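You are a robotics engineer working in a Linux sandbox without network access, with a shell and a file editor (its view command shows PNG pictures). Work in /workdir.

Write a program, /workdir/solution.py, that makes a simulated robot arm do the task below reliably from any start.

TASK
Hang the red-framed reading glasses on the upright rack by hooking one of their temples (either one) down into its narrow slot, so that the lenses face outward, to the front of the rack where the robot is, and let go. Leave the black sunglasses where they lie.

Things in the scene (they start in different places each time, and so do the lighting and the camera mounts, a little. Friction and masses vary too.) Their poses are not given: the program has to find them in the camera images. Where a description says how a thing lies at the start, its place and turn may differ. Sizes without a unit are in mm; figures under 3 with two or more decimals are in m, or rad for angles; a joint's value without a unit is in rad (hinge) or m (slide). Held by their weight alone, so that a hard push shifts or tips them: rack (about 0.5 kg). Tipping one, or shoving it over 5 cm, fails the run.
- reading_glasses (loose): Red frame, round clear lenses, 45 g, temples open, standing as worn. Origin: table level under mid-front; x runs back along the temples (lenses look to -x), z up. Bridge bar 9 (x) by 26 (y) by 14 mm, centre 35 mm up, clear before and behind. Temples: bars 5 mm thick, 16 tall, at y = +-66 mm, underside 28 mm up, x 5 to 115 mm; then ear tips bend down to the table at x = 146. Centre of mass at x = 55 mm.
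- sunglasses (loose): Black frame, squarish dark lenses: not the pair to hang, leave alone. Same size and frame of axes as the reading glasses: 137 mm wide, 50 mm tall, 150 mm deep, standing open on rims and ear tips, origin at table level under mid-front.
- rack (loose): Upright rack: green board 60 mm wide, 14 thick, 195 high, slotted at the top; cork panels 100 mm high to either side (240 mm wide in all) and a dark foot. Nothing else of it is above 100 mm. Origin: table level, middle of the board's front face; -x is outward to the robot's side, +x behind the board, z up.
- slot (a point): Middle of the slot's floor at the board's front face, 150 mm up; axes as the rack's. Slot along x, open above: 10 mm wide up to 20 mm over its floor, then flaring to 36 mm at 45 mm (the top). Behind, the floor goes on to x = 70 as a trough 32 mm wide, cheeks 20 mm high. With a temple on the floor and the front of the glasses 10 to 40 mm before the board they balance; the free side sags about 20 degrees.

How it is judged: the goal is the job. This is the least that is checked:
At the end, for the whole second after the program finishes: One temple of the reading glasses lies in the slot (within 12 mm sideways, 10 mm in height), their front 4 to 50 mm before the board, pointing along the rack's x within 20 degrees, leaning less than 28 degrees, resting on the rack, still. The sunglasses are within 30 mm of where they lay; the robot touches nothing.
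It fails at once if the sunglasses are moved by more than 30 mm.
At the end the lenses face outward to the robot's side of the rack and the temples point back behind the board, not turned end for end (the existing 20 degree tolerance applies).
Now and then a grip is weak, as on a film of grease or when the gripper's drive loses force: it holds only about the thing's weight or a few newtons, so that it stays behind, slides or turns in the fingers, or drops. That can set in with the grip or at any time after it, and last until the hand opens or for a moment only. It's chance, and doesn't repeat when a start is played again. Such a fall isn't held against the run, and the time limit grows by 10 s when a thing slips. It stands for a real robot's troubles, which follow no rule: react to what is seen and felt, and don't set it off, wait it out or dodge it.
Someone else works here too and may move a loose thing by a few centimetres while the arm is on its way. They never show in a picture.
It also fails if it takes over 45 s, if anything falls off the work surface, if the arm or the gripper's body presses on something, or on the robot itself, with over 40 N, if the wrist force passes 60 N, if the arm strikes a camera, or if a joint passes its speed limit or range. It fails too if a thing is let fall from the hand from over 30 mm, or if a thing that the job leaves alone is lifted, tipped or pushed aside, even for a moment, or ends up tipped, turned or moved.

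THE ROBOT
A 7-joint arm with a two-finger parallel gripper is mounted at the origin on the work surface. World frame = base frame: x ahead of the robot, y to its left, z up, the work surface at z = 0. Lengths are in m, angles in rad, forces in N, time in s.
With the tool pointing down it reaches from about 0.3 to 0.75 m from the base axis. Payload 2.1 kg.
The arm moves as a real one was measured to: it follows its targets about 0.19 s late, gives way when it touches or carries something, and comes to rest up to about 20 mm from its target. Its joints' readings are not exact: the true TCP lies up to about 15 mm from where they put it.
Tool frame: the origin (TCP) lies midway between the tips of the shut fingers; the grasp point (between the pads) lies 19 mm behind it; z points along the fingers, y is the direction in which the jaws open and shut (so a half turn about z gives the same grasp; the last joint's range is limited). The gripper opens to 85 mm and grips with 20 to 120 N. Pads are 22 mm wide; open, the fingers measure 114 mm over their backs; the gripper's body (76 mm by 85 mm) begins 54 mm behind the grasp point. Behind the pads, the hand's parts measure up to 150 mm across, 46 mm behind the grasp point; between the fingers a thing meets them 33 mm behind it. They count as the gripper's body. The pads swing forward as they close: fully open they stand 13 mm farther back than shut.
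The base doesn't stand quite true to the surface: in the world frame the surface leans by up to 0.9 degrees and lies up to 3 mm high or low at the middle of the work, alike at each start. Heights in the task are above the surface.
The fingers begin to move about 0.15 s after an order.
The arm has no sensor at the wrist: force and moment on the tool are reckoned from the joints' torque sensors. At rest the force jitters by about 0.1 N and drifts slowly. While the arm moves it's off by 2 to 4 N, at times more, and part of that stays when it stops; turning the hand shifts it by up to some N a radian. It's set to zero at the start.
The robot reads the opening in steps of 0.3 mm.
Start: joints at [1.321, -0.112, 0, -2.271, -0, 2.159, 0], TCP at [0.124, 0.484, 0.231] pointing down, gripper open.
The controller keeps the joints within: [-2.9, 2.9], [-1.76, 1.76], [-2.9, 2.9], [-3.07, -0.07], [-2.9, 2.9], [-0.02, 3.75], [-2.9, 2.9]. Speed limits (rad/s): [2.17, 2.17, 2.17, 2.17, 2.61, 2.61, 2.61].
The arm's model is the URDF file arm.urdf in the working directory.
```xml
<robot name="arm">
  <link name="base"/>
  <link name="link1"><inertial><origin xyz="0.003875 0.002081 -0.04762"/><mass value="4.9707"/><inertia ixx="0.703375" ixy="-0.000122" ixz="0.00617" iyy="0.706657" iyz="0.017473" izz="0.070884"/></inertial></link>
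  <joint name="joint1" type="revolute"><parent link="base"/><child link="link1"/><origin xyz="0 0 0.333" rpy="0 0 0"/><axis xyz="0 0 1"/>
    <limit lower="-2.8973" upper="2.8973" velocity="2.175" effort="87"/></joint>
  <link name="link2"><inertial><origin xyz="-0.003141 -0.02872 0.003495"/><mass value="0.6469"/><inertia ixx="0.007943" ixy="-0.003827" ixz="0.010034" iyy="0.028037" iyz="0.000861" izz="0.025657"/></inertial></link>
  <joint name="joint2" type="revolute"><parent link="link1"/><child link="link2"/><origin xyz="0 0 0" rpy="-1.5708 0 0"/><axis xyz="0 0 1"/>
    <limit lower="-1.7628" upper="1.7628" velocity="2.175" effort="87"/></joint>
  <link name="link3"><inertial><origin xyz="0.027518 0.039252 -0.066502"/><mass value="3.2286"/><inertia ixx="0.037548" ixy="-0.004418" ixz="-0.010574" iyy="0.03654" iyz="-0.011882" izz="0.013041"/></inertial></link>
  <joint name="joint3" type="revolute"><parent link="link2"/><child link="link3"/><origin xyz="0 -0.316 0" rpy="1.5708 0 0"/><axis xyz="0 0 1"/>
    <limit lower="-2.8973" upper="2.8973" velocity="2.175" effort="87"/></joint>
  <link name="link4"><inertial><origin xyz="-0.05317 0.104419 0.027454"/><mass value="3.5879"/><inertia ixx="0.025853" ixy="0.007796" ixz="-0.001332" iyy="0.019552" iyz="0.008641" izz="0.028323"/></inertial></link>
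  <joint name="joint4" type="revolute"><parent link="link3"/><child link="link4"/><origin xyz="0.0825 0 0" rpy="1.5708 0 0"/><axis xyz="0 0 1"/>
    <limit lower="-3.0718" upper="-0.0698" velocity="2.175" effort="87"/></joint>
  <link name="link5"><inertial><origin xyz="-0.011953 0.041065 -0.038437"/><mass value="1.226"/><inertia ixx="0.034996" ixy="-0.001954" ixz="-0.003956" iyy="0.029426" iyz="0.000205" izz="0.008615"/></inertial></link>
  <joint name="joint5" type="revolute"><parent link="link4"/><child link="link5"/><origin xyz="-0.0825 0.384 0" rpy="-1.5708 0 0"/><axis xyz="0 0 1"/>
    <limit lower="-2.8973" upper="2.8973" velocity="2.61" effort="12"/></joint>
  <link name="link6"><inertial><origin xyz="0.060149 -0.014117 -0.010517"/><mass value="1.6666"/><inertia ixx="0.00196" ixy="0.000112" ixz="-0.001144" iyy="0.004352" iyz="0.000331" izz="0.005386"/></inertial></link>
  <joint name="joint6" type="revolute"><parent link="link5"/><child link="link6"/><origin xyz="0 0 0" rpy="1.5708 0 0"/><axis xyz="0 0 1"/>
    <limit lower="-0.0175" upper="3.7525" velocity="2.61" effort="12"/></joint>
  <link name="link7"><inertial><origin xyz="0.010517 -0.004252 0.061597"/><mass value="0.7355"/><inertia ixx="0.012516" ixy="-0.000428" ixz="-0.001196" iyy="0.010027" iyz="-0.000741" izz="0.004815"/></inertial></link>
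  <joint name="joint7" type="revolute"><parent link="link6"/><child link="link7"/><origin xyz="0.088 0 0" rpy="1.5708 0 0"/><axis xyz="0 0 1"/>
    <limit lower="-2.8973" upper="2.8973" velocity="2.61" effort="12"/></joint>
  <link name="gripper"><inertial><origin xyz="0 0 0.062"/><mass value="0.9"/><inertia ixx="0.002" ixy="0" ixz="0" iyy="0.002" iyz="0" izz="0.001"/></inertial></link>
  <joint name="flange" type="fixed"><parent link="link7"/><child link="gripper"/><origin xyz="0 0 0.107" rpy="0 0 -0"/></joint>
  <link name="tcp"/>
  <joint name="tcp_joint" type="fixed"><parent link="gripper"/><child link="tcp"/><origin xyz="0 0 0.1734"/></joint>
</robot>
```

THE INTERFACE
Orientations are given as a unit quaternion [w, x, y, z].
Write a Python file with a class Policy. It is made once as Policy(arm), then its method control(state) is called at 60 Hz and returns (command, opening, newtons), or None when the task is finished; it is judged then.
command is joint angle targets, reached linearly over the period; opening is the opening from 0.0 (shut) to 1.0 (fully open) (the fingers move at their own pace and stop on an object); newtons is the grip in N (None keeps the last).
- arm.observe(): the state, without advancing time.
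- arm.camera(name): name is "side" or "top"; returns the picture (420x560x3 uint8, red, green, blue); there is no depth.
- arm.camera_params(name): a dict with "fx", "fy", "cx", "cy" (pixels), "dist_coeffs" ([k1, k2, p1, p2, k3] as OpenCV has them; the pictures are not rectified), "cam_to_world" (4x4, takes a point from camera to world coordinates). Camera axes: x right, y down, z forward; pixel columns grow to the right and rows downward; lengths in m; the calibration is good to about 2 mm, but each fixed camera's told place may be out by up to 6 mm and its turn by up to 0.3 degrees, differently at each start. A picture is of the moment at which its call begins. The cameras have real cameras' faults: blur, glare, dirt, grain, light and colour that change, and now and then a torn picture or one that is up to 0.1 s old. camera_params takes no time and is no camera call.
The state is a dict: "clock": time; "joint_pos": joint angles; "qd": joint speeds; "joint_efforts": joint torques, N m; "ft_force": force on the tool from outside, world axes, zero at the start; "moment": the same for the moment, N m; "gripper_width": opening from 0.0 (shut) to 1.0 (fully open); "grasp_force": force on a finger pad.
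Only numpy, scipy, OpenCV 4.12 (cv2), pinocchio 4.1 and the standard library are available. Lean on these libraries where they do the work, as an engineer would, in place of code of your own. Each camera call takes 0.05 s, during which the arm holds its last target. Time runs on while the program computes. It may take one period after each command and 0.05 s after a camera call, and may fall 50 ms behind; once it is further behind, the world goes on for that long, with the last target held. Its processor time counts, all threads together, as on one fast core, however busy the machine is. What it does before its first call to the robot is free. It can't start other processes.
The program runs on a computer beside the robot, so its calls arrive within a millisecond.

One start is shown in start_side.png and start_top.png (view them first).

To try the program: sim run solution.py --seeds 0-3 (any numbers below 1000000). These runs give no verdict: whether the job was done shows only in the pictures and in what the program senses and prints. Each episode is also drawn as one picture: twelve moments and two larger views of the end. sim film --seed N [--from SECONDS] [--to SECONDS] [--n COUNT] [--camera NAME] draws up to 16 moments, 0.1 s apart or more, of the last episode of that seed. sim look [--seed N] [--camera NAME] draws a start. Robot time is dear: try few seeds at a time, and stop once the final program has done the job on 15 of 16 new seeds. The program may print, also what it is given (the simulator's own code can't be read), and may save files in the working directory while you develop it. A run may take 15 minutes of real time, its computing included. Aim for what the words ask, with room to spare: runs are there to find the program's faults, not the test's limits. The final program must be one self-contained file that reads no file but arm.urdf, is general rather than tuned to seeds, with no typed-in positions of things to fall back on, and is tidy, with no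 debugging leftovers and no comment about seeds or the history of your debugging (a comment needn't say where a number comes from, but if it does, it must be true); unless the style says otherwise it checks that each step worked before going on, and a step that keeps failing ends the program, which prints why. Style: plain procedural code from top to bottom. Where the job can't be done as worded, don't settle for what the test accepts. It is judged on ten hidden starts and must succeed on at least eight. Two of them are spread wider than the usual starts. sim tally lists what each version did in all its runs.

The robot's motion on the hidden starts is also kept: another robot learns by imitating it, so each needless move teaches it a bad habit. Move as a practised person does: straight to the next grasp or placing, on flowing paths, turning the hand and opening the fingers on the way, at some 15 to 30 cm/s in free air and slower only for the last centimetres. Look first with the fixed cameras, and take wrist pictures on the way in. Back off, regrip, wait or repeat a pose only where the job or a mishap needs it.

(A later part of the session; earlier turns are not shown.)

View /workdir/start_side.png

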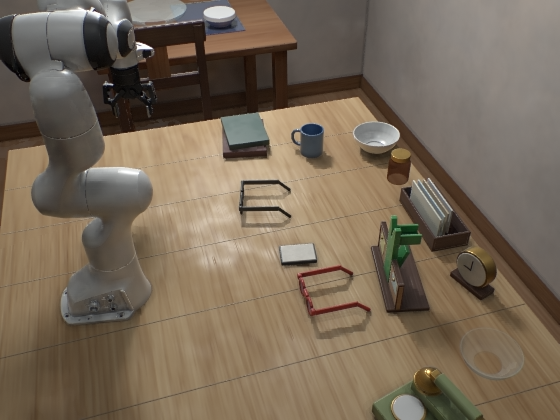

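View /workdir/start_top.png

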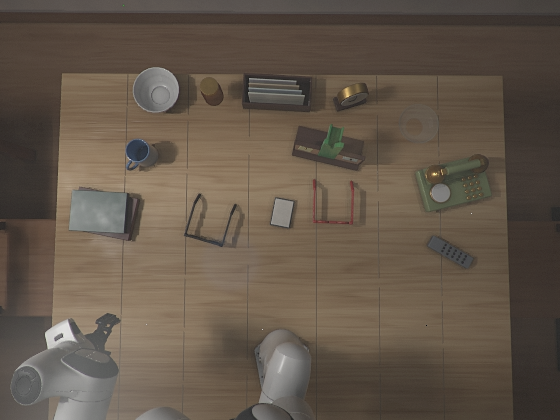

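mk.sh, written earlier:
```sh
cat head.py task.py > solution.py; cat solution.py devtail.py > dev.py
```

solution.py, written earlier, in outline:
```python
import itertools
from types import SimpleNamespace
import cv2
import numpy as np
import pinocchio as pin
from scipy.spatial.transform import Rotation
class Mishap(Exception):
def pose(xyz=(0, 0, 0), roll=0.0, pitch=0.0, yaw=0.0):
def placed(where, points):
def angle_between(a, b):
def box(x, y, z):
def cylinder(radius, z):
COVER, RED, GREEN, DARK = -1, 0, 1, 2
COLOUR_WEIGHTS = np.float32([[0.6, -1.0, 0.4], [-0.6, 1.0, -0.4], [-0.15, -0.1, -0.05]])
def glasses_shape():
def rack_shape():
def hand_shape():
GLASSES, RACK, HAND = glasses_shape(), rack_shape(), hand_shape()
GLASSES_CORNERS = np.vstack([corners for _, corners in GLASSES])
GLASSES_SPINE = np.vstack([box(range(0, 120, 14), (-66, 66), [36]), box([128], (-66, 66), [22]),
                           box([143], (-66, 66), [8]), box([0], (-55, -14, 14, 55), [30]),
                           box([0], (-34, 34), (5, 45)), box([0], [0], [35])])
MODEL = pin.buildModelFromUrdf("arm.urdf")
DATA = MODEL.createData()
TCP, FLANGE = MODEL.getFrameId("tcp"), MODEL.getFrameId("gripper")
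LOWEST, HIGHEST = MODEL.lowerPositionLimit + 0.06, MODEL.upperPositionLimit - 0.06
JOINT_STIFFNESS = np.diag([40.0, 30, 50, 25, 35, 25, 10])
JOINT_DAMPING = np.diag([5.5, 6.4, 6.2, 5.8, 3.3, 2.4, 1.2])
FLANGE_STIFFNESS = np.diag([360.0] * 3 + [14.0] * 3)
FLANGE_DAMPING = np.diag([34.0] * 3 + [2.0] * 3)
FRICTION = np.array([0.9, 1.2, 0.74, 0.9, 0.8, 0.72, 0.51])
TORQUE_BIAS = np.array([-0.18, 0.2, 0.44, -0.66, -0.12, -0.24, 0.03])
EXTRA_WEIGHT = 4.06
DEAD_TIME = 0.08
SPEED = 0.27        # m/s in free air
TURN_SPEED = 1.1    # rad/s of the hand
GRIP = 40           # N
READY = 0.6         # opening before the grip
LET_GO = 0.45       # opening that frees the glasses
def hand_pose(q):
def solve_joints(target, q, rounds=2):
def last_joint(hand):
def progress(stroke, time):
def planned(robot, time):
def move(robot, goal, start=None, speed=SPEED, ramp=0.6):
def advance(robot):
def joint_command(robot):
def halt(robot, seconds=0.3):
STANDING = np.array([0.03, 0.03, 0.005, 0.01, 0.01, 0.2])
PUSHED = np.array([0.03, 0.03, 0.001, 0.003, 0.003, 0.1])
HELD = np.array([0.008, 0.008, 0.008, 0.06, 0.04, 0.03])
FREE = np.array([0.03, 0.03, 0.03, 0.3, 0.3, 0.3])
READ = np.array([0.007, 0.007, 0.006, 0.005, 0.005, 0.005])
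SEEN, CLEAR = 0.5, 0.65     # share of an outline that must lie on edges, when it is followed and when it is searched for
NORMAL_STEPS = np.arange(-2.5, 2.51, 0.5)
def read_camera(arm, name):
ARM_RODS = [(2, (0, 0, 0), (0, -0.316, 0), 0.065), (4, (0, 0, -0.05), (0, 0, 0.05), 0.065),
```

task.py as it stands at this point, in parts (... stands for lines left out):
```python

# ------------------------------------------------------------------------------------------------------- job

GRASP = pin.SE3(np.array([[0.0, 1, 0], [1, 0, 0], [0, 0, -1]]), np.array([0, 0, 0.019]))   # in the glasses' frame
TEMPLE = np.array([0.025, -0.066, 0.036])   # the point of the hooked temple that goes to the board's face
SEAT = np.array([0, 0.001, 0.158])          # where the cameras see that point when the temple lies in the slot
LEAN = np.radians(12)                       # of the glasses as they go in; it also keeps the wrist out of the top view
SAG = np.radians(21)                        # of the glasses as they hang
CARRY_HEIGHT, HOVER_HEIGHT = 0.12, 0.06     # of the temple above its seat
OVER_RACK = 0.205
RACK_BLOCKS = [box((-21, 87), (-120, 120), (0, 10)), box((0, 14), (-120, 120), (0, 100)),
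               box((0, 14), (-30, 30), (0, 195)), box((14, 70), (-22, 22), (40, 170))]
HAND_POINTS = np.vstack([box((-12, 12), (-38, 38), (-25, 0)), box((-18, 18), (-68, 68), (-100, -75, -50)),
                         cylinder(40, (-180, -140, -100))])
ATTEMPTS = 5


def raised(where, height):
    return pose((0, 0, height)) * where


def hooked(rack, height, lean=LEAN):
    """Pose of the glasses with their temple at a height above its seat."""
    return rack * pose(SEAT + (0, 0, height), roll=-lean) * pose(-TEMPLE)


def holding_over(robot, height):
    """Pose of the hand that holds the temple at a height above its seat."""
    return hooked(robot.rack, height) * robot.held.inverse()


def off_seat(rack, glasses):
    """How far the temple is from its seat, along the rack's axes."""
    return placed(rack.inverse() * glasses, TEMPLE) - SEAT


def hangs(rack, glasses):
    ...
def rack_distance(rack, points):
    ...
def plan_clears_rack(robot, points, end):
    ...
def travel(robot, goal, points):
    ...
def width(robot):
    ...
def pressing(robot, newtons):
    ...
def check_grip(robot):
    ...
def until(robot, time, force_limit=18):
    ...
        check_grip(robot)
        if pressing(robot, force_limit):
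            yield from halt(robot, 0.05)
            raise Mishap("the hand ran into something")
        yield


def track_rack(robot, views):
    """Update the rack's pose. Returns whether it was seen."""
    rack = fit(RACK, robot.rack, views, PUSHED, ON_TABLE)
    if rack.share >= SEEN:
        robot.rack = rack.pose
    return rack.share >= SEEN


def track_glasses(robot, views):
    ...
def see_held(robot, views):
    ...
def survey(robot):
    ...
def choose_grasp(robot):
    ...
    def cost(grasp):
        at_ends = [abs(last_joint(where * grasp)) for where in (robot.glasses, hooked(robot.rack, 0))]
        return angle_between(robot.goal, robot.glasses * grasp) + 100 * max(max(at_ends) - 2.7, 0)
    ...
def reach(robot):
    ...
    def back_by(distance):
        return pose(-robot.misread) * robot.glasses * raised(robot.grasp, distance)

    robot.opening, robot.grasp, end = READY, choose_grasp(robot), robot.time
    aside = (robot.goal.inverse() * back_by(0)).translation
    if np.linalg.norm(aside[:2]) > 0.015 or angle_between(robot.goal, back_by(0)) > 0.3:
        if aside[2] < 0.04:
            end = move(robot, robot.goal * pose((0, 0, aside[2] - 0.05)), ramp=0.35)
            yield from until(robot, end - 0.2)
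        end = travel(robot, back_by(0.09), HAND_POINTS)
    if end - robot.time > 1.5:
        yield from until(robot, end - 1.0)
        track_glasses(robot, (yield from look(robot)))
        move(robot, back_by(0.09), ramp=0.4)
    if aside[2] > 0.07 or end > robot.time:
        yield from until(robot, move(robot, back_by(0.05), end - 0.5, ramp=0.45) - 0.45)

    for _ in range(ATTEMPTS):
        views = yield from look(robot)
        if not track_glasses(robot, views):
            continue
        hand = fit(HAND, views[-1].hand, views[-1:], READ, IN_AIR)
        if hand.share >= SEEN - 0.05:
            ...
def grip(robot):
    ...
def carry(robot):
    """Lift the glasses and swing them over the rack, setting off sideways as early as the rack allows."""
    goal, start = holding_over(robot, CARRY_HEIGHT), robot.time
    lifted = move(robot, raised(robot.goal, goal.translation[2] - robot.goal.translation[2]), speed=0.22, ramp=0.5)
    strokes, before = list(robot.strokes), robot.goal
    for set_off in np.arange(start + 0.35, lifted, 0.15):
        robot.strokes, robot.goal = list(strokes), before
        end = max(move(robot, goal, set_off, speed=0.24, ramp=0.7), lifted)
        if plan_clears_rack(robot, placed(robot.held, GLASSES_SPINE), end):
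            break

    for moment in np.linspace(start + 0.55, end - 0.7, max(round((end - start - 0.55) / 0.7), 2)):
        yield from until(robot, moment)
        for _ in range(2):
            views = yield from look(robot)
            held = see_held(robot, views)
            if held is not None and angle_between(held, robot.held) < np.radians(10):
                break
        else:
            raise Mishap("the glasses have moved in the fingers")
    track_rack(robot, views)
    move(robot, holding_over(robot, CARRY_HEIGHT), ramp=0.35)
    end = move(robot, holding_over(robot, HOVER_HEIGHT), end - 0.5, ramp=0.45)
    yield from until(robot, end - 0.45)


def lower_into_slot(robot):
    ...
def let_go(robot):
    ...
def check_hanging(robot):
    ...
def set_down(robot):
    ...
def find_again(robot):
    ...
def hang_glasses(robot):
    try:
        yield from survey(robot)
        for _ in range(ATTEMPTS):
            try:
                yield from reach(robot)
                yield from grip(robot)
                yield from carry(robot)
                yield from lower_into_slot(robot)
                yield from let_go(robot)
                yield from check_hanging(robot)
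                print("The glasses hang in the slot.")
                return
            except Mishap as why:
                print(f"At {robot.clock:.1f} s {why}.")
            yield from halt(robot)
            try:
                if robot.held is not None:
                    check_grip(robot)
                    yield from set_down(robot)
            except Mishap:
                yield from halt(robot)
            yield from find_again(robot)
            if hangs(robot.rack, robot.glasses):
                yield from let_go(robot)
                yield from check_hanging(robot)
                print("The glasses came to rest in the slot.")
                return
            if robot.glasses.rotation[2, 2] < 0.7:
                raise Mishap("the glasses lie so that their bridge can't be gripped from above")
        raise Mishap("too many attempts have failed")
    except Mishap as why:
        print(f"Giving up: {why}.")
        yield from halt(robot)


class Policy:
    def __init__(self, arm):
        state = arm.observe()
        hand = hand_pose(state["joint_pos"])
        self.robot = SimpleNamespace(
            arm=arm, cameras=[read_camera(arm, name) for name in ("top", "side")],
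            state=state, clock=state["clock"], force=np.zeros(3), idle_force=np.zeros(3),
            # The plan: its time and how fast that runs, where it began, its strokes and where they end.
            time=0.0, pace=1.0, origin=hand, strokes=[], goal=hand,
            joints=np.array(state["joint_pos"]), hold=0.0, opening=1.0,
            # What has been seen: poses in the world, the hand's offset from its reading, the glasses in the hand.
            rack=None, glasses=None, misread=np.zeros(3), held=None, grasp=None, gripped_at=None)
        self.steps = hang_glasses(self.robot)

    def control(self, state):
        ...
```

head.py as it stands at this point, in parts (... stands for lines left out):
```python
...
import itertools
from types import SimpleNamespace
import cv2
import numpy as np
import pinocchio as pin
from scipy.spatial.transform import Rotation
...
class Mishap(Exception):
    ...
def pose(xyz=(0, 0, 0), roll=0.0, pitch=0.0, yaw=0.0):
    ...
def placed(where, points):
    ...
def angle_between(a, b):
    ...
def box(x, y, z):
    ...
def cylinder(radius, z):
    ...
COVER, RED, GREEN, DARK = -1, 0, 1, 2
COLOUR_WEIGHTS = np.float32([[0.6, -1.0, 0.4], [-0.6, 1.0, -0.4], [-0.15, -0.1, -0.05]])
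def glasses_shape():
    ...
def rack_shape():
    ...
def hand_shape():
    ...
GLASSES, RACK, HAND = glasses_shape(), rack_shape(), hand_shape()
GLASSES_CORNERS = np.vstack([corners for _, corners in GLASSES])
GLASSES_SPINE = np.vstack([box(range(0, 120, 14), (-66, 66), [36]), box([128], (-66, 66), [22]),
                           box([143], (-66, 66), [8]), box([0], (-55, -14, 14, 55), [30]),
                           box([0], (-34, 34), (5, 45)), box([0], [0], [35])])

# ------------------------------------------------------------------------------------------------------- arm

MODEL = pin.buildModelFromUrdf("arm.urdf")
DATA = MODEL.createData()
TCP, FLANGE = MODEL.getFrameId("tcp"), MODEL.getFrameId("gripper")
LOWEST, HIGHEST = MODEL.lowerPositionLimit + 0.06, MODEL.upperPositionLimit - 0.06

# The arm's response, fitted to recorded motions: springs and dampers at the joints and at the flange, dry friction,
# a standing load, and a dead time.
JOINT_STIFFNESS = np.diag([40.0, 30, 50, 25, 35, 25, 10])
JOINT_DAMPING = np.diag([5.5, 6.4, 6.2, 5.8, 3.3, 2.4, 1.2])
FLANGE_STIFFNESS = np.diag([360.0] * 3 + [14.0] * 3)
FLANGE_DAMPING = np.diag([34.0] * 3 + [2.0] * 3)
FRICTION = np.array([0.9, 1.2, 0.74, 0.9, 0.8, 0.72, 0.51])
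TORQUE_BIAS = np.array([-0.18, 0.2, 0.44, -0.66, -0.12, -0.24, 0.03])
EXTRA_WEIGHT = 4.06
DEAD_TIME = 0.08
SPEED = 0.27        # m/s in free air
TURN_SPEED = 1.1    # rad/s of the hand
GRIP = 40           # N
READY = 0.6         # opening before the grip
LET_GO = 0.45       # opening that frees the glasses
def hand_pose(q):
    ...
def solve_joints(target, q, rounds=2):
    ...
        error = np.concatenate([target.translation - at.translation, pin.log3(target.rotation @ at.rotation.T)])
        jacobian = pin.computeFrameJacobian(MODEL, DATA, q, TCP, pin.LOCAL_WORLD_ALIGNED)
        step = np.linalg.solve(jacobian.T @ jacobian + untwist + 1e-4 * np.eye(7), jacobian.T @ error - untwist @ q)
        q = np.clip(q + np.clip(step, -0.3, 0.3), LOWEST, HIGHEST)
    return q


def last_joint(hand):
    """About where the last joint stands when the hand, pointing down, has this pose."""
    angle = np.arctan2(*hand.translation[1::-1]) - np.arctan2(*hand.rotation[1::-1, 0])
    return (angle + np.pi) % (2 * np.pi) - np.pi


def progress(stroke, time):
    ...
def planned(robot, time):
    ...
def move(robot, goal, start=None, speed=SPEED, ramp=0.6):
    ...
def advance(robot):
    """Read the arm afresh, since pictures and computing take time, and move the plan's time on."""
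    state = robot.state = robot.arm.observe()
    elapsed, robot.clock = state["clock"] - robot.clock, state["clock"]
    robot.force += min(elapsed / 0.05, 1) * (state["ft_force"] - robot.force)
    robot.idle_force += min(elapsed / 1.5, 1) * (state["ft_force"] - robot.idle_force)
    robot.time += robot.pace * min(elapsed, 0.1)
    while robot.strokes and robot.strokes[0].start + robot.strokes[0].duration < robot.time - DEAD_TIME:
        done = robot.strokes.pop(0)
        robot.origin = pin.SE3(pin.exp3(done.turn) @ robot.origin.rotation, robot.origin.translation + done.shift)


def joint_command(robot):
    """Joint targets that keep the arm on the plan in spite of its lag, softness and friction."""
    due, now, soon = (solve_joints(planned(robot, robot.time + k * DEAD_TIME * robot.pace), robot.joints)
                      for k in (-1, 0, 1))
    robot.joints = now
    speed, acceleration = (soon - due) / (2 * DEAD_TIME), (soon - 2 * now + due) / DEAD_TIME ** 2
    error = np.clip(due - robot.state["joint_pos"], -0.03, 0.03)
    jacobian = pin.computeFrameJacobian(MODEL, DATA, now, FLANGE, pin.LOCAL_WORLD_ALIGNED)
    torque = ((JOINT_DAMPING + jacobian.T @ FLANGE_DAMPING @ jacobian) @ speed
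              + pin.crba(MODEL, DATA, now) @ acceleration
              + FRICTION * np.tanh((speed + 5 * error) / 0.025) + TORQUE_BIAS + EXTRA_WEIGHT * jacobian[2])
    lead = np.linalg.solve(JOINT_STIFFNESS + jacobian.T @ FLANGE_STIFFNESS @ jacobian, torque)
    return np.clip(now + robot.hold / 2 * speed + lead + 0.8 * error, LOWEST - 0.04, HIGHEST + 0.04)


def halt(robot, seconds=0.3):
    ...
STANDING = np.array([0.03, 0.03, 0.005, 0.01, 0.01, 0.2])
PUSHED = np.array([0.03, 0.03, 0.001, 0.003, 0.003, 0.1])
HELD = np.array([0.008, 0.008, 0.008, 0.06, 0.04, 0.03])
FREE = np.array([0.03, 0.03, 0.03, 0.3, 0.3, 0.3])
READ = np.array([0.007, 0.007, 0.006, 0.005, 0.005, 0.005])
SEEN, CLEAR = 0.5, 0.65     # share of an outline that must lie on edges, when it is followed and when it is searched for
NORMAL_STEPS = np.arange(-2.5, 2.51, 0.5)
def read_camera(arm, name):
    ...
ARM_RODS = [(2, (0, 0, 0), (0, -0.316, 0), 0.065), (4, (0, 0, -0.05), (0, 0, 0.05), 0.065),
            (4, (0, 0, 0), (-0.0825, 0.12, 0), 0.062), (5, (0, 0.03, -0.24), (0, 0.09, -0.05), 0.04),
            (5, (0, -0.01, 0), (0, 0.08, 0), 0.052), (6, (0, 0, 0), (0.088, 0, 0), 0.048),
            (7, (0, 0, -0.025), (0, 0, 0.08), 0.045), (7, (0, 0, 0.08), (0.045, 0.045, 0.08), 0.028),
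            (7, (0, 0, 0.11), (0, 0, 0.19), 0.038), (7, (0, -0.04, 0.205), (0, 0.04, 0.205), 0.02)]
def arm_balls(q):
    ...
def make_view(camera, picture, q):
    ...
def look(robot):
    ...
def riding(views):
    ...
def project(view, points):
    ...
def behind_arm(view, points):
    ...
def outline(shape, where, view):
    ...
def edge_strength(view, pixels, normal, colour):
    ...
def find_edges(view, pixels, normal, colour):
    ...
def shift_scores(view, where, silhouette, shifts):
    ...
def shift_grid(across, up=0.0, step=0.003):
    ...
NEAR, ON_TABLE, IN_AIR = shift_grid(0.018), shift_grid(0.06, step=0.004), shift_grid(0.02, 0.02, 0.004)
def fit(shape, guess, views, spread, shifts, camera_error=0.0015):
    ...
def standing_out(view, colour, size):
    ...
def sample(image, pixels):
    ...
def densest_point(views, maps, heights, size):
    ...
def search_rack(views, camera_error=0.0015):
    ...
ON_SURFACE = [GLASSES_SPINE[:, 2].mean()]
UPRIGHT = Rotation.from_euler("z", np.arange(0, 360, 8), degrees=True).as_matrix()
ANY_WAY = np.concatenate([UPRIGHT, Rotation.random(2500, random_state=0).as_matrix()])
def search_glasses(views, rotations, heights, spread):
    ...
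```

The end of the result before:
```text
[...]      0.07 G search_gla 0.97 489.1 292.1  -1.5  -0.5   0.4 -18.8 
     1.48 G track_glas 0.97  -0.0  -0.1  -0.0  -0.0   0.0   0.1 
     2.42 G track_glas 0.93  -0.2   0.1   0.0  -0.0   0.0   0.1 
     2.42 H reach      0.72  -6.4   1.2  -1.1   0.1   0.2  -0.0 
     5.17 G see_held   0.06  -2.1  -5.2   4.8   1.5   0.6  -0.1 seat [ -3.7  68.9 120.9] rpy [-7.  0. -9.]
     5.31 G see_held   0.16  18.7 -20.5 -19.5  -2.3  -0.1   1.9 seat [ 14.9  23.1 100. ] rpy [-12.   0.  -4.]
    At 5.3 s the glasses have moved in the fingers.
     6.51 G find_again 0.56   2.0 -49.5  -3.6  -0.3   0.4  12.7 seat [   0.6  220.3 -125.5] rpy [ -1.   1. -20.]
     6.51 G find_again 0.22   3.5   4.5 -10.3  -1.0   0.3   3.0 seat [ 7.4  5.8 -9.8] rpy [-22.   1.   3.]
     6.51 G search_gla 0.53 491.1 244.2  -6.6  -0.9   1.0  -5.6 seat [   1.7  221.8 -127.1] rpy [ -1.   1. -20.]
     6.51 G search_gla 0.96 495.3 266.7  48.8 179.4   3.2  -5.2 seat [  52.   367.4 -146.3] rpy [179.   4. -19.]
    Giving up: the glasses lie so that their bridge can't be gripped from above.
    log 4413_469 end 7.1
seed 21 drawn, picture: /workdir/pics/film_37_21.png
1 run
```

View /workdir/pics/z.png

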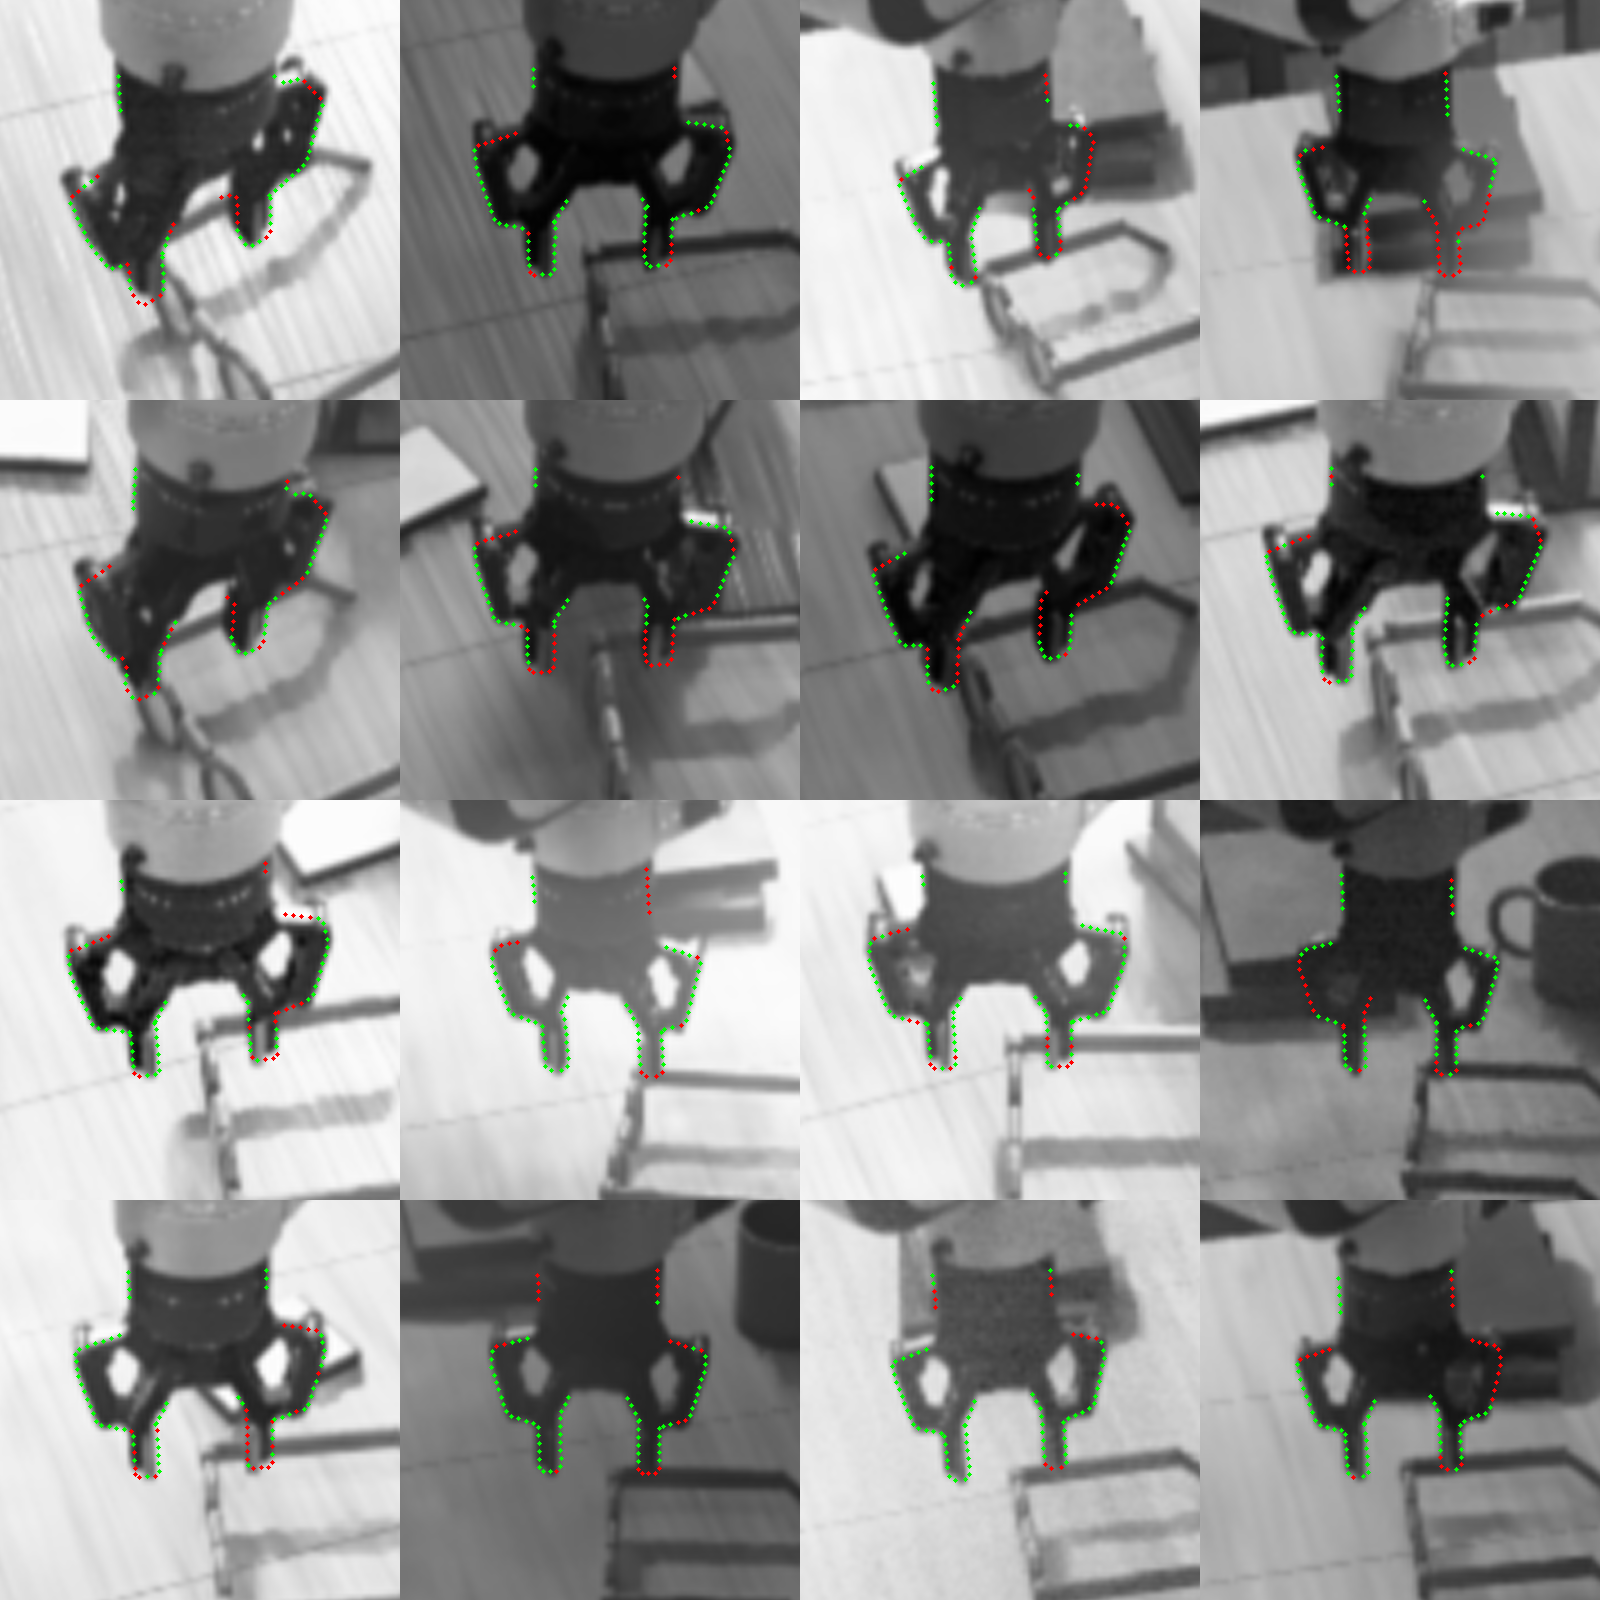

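```bash
cd /workdir; sim film --seed 21 --from 4.6 --to 5.9 --n 12
```

```text
picture: /workdir/pics/part_0_21.png
```

View /workdir/pics/part_0_21.png

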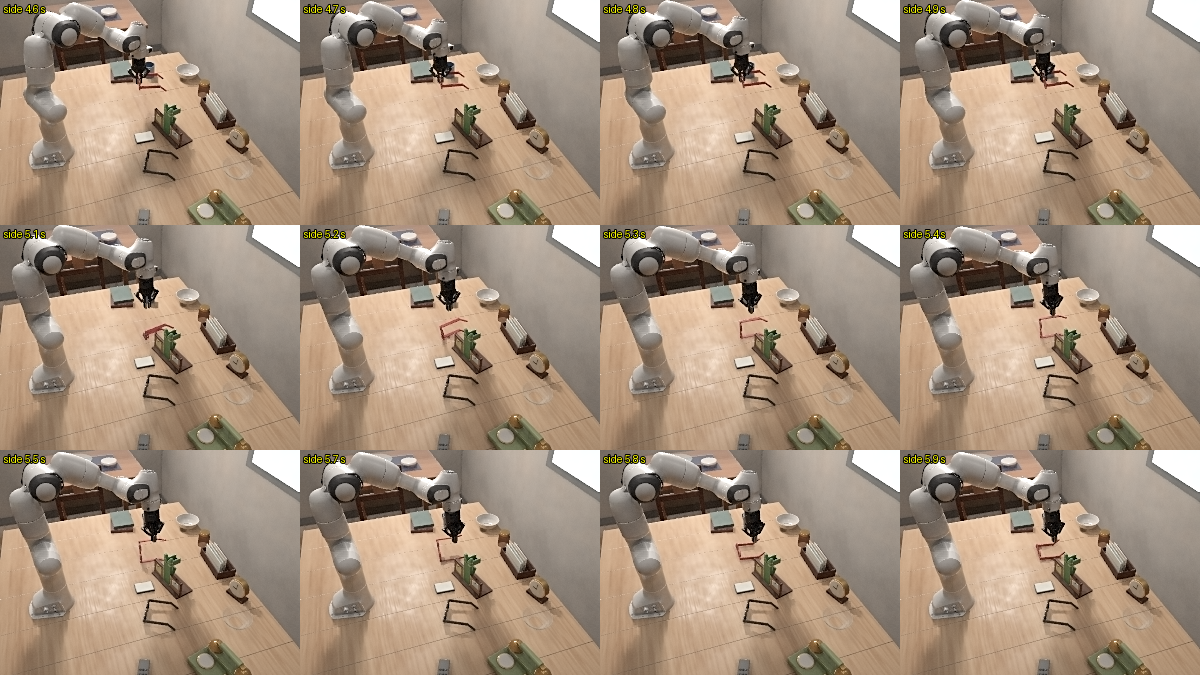

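```bash
cd /workdir; sed -i 's/hand.share >= SEEN - 0.05/hand.share >= 0.4/' task.py; sh mk.sh; cat > kin.py <<'E'
import solution as S, numpy as np, sys, io, contextlib
from solution import pose,pin,placed,SimpleNamespace,hand_pose
from multiprocessing import Pool
def run(seed):
    rng=np.random.default_rng(seed)
    while 1:
        rack=pose((rng.uniform(.52,.75),rng.uniform(-.25,.25),0),yaw=rng.uniform(-.45,.45))
        g=pose((rng.uniform(.3,.55),rng.uniform(-.45,.45),0),yaw=rng.uniform(-1,1))
        if S.rack_distance(rack,placed(g,S.GLASSES_SPINE))>.02 and S.rack_distance(rack,placed(g*S.GRASP,S.HAND_POINTS))>.02 and placed(rack.inverse(),g.translation)[0]<-.05:break
    W=SimpleNamespace(t=0,q=np.array([1.321,-.106,0,-2.27,0,2.159,0]),w=1.,g=g,held=None)
    st=lambda:dict(clock=W.t,joint_pos=W.q,ft_force=np.zeros(3),gripper_width=W.w,grasp_force=40*(W.held is not None))
    S.read_camera=lambda a,n:None
    def look(r):
        for _ in range(8): yield
        return [SimpleNamespace(hand=hand_pose(W.q))]
    def survey(r):
        r.rack,r.glasses=rack,g;yield
    S.look,S.survey,S.riding=look,survey,lambda v:v
    S.fit=lambda sh,gu,v,*a:SimpleNamespace(share=1,pose=W.g if sh is S.GLASSES else rack if sh is S.RACK else gu)
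    P=S.Policy(SimpleNamespace(observe=st));r=P.robot;vmax=np.zeros(7);err=0;clr=1;hc=1;sp=0;lim=9;out=io.StringIO();q0=W.q
    with contextlib.redirect_stdout(out):
      while W.t<45:
        o=P.control(st())
        if o is None:break
        vmax=np.maximum(vmax,abs(r.joints-W.q)*60/S.MODEL.velocityLimit);h0=hand_pose(W.q);W.q=r.joints.copy();W.t+=1/60;h=hand_pose(W.q);p=S.planned(r,r.time)
        sp=max(sp,np.linalg.norm(h.translation-h0.translation)*60);err=max(err,np.linalg.norm(p.translation-h.translation)+.1*S.angle_between(p,h))
        lim=min(lim,(W.q-S.LOWEST).min(),(S.HIGHEST-W.q).min())
        W.w=np.clip(o[1],W.w-.03,W.w+.03)
        if W.w<.1:
            W.w=.099;W.held=W.held or h.inverse()*W.g
        else: W.held=None
        if W.held is not None:
            W.g=h*W.held
            if np.linalg.norm(S.off_seat(rack,W.g)[:2])>.012:
                S.OVER_RACK=9;clr=min(clr,S.rack_distance(rack,placed(W.g,S.GLASSES_CORNERS)),S.rack_distance(rack,placed(W.g,S.GLASSES_SPINE)));S.OVER_RACK=.205
        elif W.g is g: hc=min(hc,S.rack_distance(rack,placed(h,S.HAND_POINTS)))
    return seed,W.t,vmax.max(),vmax.argmax()+1,sp,err*1e3,clr*1e3,hc*1e3,lim,*g.translation[:2],pin.rpy.matrixToRpy(g.rotation)[2],*rack.translation[:2],pin.rpy.matrixToRpy(rack.rotation)[2],out.getvalue().startswith('The glasses hang')
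if __name__=='__main__':
    R=np.array(Pool(4).map(run,range(240)),float);np.set_printoptions(precision=2,suppress=True,linewidth=200)
    print('seed t v j speed err clr handclr lim g rack ok');print(R.min(0));print(np.median(R,0));print(R.max(0))
    for c,s in((2,-1),(5,-1),(6,1),(8,1),(15,1)): print(c);print(R[np.argsort(s*R[:,c])[:4]])
E
OMP_NUM_THREADS=1 python3 kin.py
```

```text
multiprocessing.pool.RemoteTraceback: 
"""
Traceback (most recent call last):
  File "/workdir/kin.py", line 23, in run
    o=P.control(st())
  File "/workdir/solution.py", line 832, in control
    next(self.steps)
    ~~~~^^^^^^^^^^^^
  File "/workdir/solution.py", line 798, in hang_glasses
    yield from set_down(robot)
  File "/workdir/solution.py", line 737, in set_down
    glasses = search_glasses(riding(views), ANY_WAY, hand.translation[2] + np.arange(-0.08, 0.05, 0.02), FREE)
  File "/workdir/solution.py", line 443, in search_glasses
    maps = [standing_out(view, RED, 11) for view in views]
            ~~~~~~~~~~~~^^^^^^^^^^^^^^^
  File "/workdir/solution.py", line 404, in standing_out
    plane = cv2.GaussianBlur(view.planes[colour], (0, 0), 1.0)
                             ^^^^^^^^^^^
AttributeError: 'types.SimpleNamespace' object has no attribute 'planes'
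"""

The above exception was the direct cause of the following exception:

Traceback (most recent call last):
  File "/workdir/kin.py", line 39, in <module>
    R=np.array(Pool(4).map(run,range(240)),float);np.set_printoptions(precision=2,suppress=True,linewidth=200)
               ~~~~~~~~~~~^^^^^^^^^^^^^^^^
AttributeError: 'types.SimpleNamespace' object has no attribute 'planes'
```

```bash
cd /workdir; python3 - <<'E'
s=open('kin.py').read()
s=s.replace("    S.look,","    def bad(r):\n        sys.stderr.write(f'{seed} {out.getvalue()}');raise S.Mishap('x');yield\n    S.set_down=S.find_again=bad\n    S.look,")
open('kin.py','w').write(s)
E
OMP_NUM_THREADS=1 python3 kin.py 2>&1 | tail -50
```

```text
61 At 13.8 s the temple could not be brought into the slot.
61 At 13.8 s the temple could not be brought into the slot.
82 At 15.0 s the temple could not be brought into the slot.
82 At 15.0 s the temple could not be brought into the slot.
98 At 17.0 s the temple could not be brought into the slot.
98 At 17.0 s the temple could not be brought into the slot.
229 At 14.1 s the temple could not be brought into the slot.
229 At 14.1 s the temple could not be brought into the slot.
seed t v j speed err clr handclr lim g rack ok
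[ 0.    7.1   0.24  1.    0.27  0.    0.   37.2   0.    0.3  -0.45 -1.    0.52 -0.25 -0.45  0.  ]
[119.5    8.51   0.42   4.     0.33   0.01  41.48 226.03   0.23   0.39   0.04   0.01   0.67   0.01  -0.03   1.  ]
[239.    17.93   5.04   7.     2.85 117.98  56.54 565.95   0.74   0.55   0.44   1.     0.75   0.25   0.45   1.  ]
2
[[ 61.    14.75   5.04   4.     0.99  94.75  29.45 169.17   0.19   0.47   0.15   0.21   0.75   0.22  -0.28   0.  ]
 [229.    15.     4.56   4.     0.8   77.04   0.   214.5    0.22   0.38   0.11  -0.22   0.72   0.21  -0.44   0.  ]
 [141.     8.77   3.89   4.     0.59  88.95  23.2  233.37   0.09   0.35   0.04   0.2    0.69   0.25  -0.45   1.  ]
 [230.     9.78   3.37   4.     0.51  85.39  28.83 273.37   0.24   0.53  -0.15  -0.85   0.75   0.2   -0.15   1.  ]]
5
[[ 98.    17.93   2.86   4.     1.21 117.98   0.   282.68   0.23   0.37  -0.37  -0.3    0.74   0.18  -0.39   0.  ]
 [ 82.    15.88   3.09   4.     0.62 117.1   21.52 155.65   0.24   0.55  -0.08   0.88   0.75   0.18  -0.25   0.  ]
 [ 61.    14.75   5.04   4.     0.99  94.75  29.45 169.17   0.19   0.47   0.15   0.21   0.75   0.22  -0.28   0.  ]
 [141.     8.77   3.89   4.     0.59  88.95  23.2  233.37   0.09   0.35   0.04   0.2    0.69   0.25  -0.45   1.  ]]
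6
[[ 98.    17.93   2.86   4.     1.21 117.98   0.   282.68   0.23   0.37  -0.37  -0.3    0.74   0.18  -0.39   0.  ]
 [118.     8.82   3.27   4.     2.85  86.58   0.   311.37   0.11   0.35   0.03  -0.93   0.73   0.22  -0.2    1.  ]
 [229.    15.     4.56   4.     0.8   77.04   0.   214.5    0.22   0.38   0.11  -0.22   0.72   0.21  -0.44   0.  ]
 [178.     9.1    0.54   4.     0.27   0.01   3.52 124.47   0.23   0.49  -0.2    0.19   0.69  -0.23  -0.45   1.  ]]
8
[[ 52.     8.22   0.59   7.     0.33   9.03  38.58 287.52   0.     0.3    0.05   0.94   0.66   0.04   0.02   1.  ]
 [ 75.     9.4    0.56   4.     0.33  31.19  44.65 404.15   0.     0.3   -0.08   0.65   0.73   0.22   0.33   1.  ]
 [ 89.     8.28   0.56   7.     0.33   4.06  39.55 279.33   0.     0.3    0.04   0.8    0.65   0.13   0.21   1.  ]
 [ 88.     8.75   0.46   7.     0.3    0.01  30.48 153.93   0.03   0.32  -0.12   0.35   0.56  -0.09  -0.26   1.  ]]
15
[[ 61.    14.75   5.04   4.     0.99  94.75  29.45 169.17   0.19   0.47   0.15   0.21   0.75   0.22  -0.28   0.  ]
 [ 82.    15.88   3.09   4.     0.62 117.1   21.52 155.65   0.24   0.55  -0.08   0.88   0.75   0.18  -0.25   0.  ]
 [ 98.    17.93   2.86   4.     1.21 117.98   0.   282.68   0.23   0.37  -0.37  -0.3    0.74   0.18  -0.39   0.  ]
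 [229.    15.     4.56   4.     0.8   77.04   0.   214.5    0.22   0.38   0.11  -0.22   0.72   0.21  -0.44   0.  ]]
```

```bash
cd /workdir; python3 - <<'E'
s=open('head.py').read()
s=s.replace("""LOWEST, HIGHEST = MODEL.lowerPositionLimit + 0.06, MODEL.upperPositionLimit - 0.06
""","""LOWEST, HIGHEST = MODEL.lowerPositionLimit + 0.06, MODEL.upperPositionLimit - 0.06
HIGHEST[3] = -0.62  # the elbow stays bent
FASTEST = 0.7 * MODEL.velocityLimit
""")
s=s.replace("""    due, now, soon = (solve_joints(planned(robot, robot.time + k * DEAD_TIME * robot.pace), robot.joints)
                      for k in (-1, 0, 1))
    robot.joints = now
""","""    due, now, soon = (solve_joints(planned(robot, robot.time + k * DEAD_TIME * robot.pace), robot.joints)
                      for k in (-1, 0, 1))
    now = robot.joints = np.clip(now, robot.joints - FASTEST * robot.elapsed, robot.joints + FASTEST * robot.elapsed)
    due, soon = (np.clip(q, now - FASTEST * DEAD_TIME, now + FASTEST * DEAD_TIME) for q in (due, soon))
""")
s=s.replace("""    elapsed, robot.clock = state["clock"] - robot.clock, state["clock"]
""","""    robot.elapsed, robot.clock = min(state["clock"] - robot.clock, 0.1), state["clock"]
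""").replace("min(elapsed / 0.05, 1)","min(robot.elapsed / 0.05, 1)").replace("min(elapsed / 1.5, 1)","robot.elapsed / 1.5").replace("min(elapsed, 0.1)","robot.elapsed")
s=s.replace('''def last_joint(hand):''','''def within_reach(hand):
    """Whether the wrist is near enough to the shoulder for the elbow to stay well bent."""
    wrist = placed(hand, np.array([0, 0, -0.2804])) - (0, 0, 0.333)
    inward = wrist - (wrist @ hand.rotation[:, 2]) * hand.rotation[:, 2]
    return np.linalg.norm(wrist - 0.088 * inward / np.linalg.norm(inward)) < 0.69


def last_joint(hand):''')
open('head.py','w').write(s)
s=open('task.py').read()
s=s.replace('''LEAN = np.radians(12)                       # of the glasses as they go in; it also keeps the wrist out of the top view
SAG = np.radians(21)                        # of the glasses as they hang
''','''# Roll and pitch of the glasses as they go in. The roll is the way they will sag and also keeps the wrist out of the
# top view; the later tilts give the arm more reach.
TILTS = np.radians([(-12, 0), (-12, -3), (-10, -6), (-8, -9), (-6, -12)])
SAG = np.radians((-21, 0))
''')
s=s.replace("height, lean=LEAN):","height, tilt):").replace("roll=-lean)","*tilt)").replace("hooked(robot.rack, height) *","hooked(robot.rack, height, robot.tilt) *").replace("hooked(robot.rack, 0))]","hooked(robot.rack, 0, TILTS[0]))]")
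s=s.replace('''def off_seat(''','''def choose_tilt(robot):
    for robot.tilt in TILTS:
        if within_reach(holding_over(robot, CARRY_HEIGHT)):
            break


def off_seat(''')
s=s.replace("    goal, start = holding_over","    choose_tilt(robot)\n    goal, start = holding_over").replace("    track_rack(robot, views)\n    move(robot, holding","    track_rack(robot, views)\n    choose_tilt(robot)\n    move(robot, holding")
s=s.replace("HOVER_HEIGHT), end - 0.5, ramp=0.45)","HOVER_HEIGHT), max(end - 0.5, lifted - 0.2), ramp=0.45)")
s=s.replace("""def choose_tilt(robot):
    for robot.tilt in TILTS:
        if within_reach(holding_over(robot, CARRY_HEIGHT)):
            break
""","""def choose_tilt(robot):
    reachable = (tilt for tilt in TILTS if within_reach(hooked(robot.rack, CARRY_HEIGHT, tilt) * robot.held.inverse()))
    return next(reachable, TILTS[-1])
""").replace("    choose_tilt(robot)\n","    robot.tilt = choose_tilt(robot)\n")
s=s.replace('clock=state["clock"], force','clock=state["clock"], elapsed=0.0, force').replace("grasp=None, gripped","grasp=None, tilt=None, gripped")
open('task.py','w').write(s)
E
sh mk.sh; OMP_NUM_THREADS=1 python3 kin.py 2>&1 | tail -50
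```

```text
seed t v j speed err clr handclr lim g rack ok
[ 0.    7.1   0.24  1.    0.27  0.    3.52 37.2   0.    0.3  -0.45 -1.    0.52 -0.25 -0.45  1.  ]
[119.5    8.48   0.41   4.     0.33   0.01  42.51 226.03   0.23   0.39   0.04   0.01   0.67   0.01  -0.03   1.  ]
[239.    11.52   0.66   7.     0.33  31.19  56.54 565.95   0.74   0.55   0.44   1.     0.75   0.25   0.45   1.  ]
2
[[ 61.     8.13   0.66   4.     0.33   0.01  39.65 169.17   0.21   0.47   0.15   0.21   0.75   0.22  -0.28   1.  ]
 [229.     8.38   0.62   4.     0.33   0.01  44.07 214.5    0.23   0.38   0.11  -0.22   0.72   0.21  -0.44   1.  ]
 [216.     7.9    0.61   4.     0.33   0.01  28.53 223.73   0.42   0.45   0.15   0.94   0.73   0.12  -0.13   1.  ]
 [  0.     8.13   0.6    7.     0.33   0.01  53.25 454.05   0.33   0.3    0.28   0.83   0.67  -0.12  -0.41   1.  ]]
5
[[ 75.     9.4    0.56   4.     0.33  31.19  44.65 404.15   0.     0.3   -0.08   0.65   0.73   0.22   0.33   1.  ]
 [ 52.     8.22   0.59   7.     0.33   9.03  38.58 287.52   0.     0.3    0.05   0.94   0.66   0.04   0.02   1.  ]
 [ 89.     8.28   0.56   7.     0.33   4.06  39.55 279.33   0.     0.3    0.04   0.8    0.65   0.13   0.21   1.  ]
 [195.     7.92   0.44   7.     0.33   0.02  38.99 153.7    0.22   0.38   0.1   -0.66   0.53  -0.21   0.26   1.  ]]
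6
[[178.     9.1    0.54   4.     0.27   0.01   3.52 124.47   0.23   0.49  -0.2    0.19   0.69  -0.23  -0.45   1.  ]
 [ 70.     9.77   0.36   1.     0.33   0.02  10.11 102.46   0.23   0.36  -0.44  -0.31   0.57  -0.25   0.26   1.  ]
 [160.     7.9    0.5    4.     0.27   0.01  14.91 119.65   0.4    0.46   0.12  -0.27   0.65   0.04  -0.13   1.  ]
 [107.     8.55   0.38   4.     0.27   0.01  15.28 121.34   0.3    0.48  -0.01  -0.85   0.67  -0.01   0.     1.  ]]
8
[[ 52.     8.22   0.59   7.     0.33   9.03  38.58 287.52   0.     0.3    0.05   0.94   0.66   0.04   0.02   1.  ]
 [ 75.     9.4    0.56   4.     0.33  31.19  44.65 404.15   0.     0.3   -0.08   0.65   0.73   0.22   0.33   1.  ]
 [ 89.     8.28   0.56   7.     0.33   4.06  39.55 279.33   0.     0.3    0.04   0.8    0.65   0.13   0.21   1.  ]
 [ 88.     8.75   0.46   7.     0.3    0.01  30.48 153.93   0.03   0.32  -0.12   0.35   0.56  -0.09  -0.26   1.  ]]
15
[[  0.     8.13   0.6    7.     0.33   0.01  53.25 454.05   0.33   0.3    0.28   0.83   0.67  -0.12  -0.41   1.  ]
 [  1.     8.03   0.37   4.     0.33   0.01  51.69 344.17   0.23   0.31   0.23   0.08   0.71  -0.05   0.04   1.  ]
 [  2.     7.77   0.46   7.     0.33   0.02  50.88 175.16   0.08   0.32   0.09   0.46   0.58  -0.1    0.28   1.  ]
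 [  3.     9.6    0.35   1.     0.33   0.02  41.73  51.72   0.23   0.45  -0.37  -0.13   0.54  -0.13   0.27   1.  ]]
```

```bash
cd /workdir; sed 's/S.OVER_RACK=.205/S.OVER_RACK=.205;S.OVER_RACK=9;dd=[S.rack_distance(rack,p[None]) for p in placed(W.g,S.GLASSES_SPINE)];S.OVER_RACK=.205;min(dd)<.025 and sys.stderr.write(f"{W.t:.2f} {min(dd):.3f} {np.round(S.GLASSES_SPINE[np.argmin(dd)],3)} {np.round(placed(rack.inverse()*W.g,S.GLASSES_SPINE[np.argmin(dd)]),3)} {[(round(s.start,2),round(s.duration,2)) for s in r.strokes]}\\n")/' kin.py > kin2.py; python3 -c "
import kin2; kin2.run(178);print();kin2.run(70)" 2>&1 | sed 's/np.float64//g' | awk 'NR%3==0'
```

```text
4.62 0.021 [ 0.143 -0.066  0.008] [-0.042 -0.033  0.008] []
4.67 0.021 [ 0.143 -0.066  0.008] [-0.042 -0.033  0.008] [(4.62, (1.54)), ((5.27), (1.59))]
4.72 0.021 [ 0.143 -0.066  0.008] [-0.042 -0.033  0.008] [(4.62, (1.54)), ((5.27), (1.59))]
4.77 0.021 [ 0.143 -0.066  0.008] [-0.042 -0.033  0.01 ] [(4.62, (1.54)), ((5.27), (1.59))]
4.82 0.021 [ 0.143 -0.066  0.008] [-0.042 -0.033  0.012] [(4.62, (1.54)), ((5.27), (1.59))]
4.87 0.022 [ 0.143 -0.066  0.008] [-0.042 -0.033  0.017] [(4.62, (1.54)), ((5.27), (1.59))]
4.92 0.024 [ 0.143 -0.066  0.008] [-0.042 -0.033  0.022] [(4.62, (1.54)), ((5.27), (1.59))]
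5.70 0.020 [ 0.143 -0.066  0.008] [-0.02  -0.03   0.188] [(4.62, (1.54)), ((5.27), (1.59))]
5.75 0.013 [ 0.143 -0.066  0.008] [-0.013 -0.029  0.199] [(4.62, (1.54)), ((5.27), (1.59))]
5.80 0.015 [ 0.143 -0.066  0.008] [-0.005 -0.028  0.209] [(4.62, (1.54)), ((5.27), (1.59))]
5.85 0.023 [ 0.143 -0.066  0.008] [ 0.004 -0.027  0.218] [(4.62, (1.54)), ((5.27), (1.59))]
6.45 0.017 [0.143 0.066 0.008] [-0.005 -0.041  0.208] [(5.25, (1.54)), ((5.6), (1.93))]
6.50 0.020 [0.143 0.066 0.008] [ 0.004 -0.03   0.215] [(5.25, (1.54)), ((5.6), (1.93))]
```

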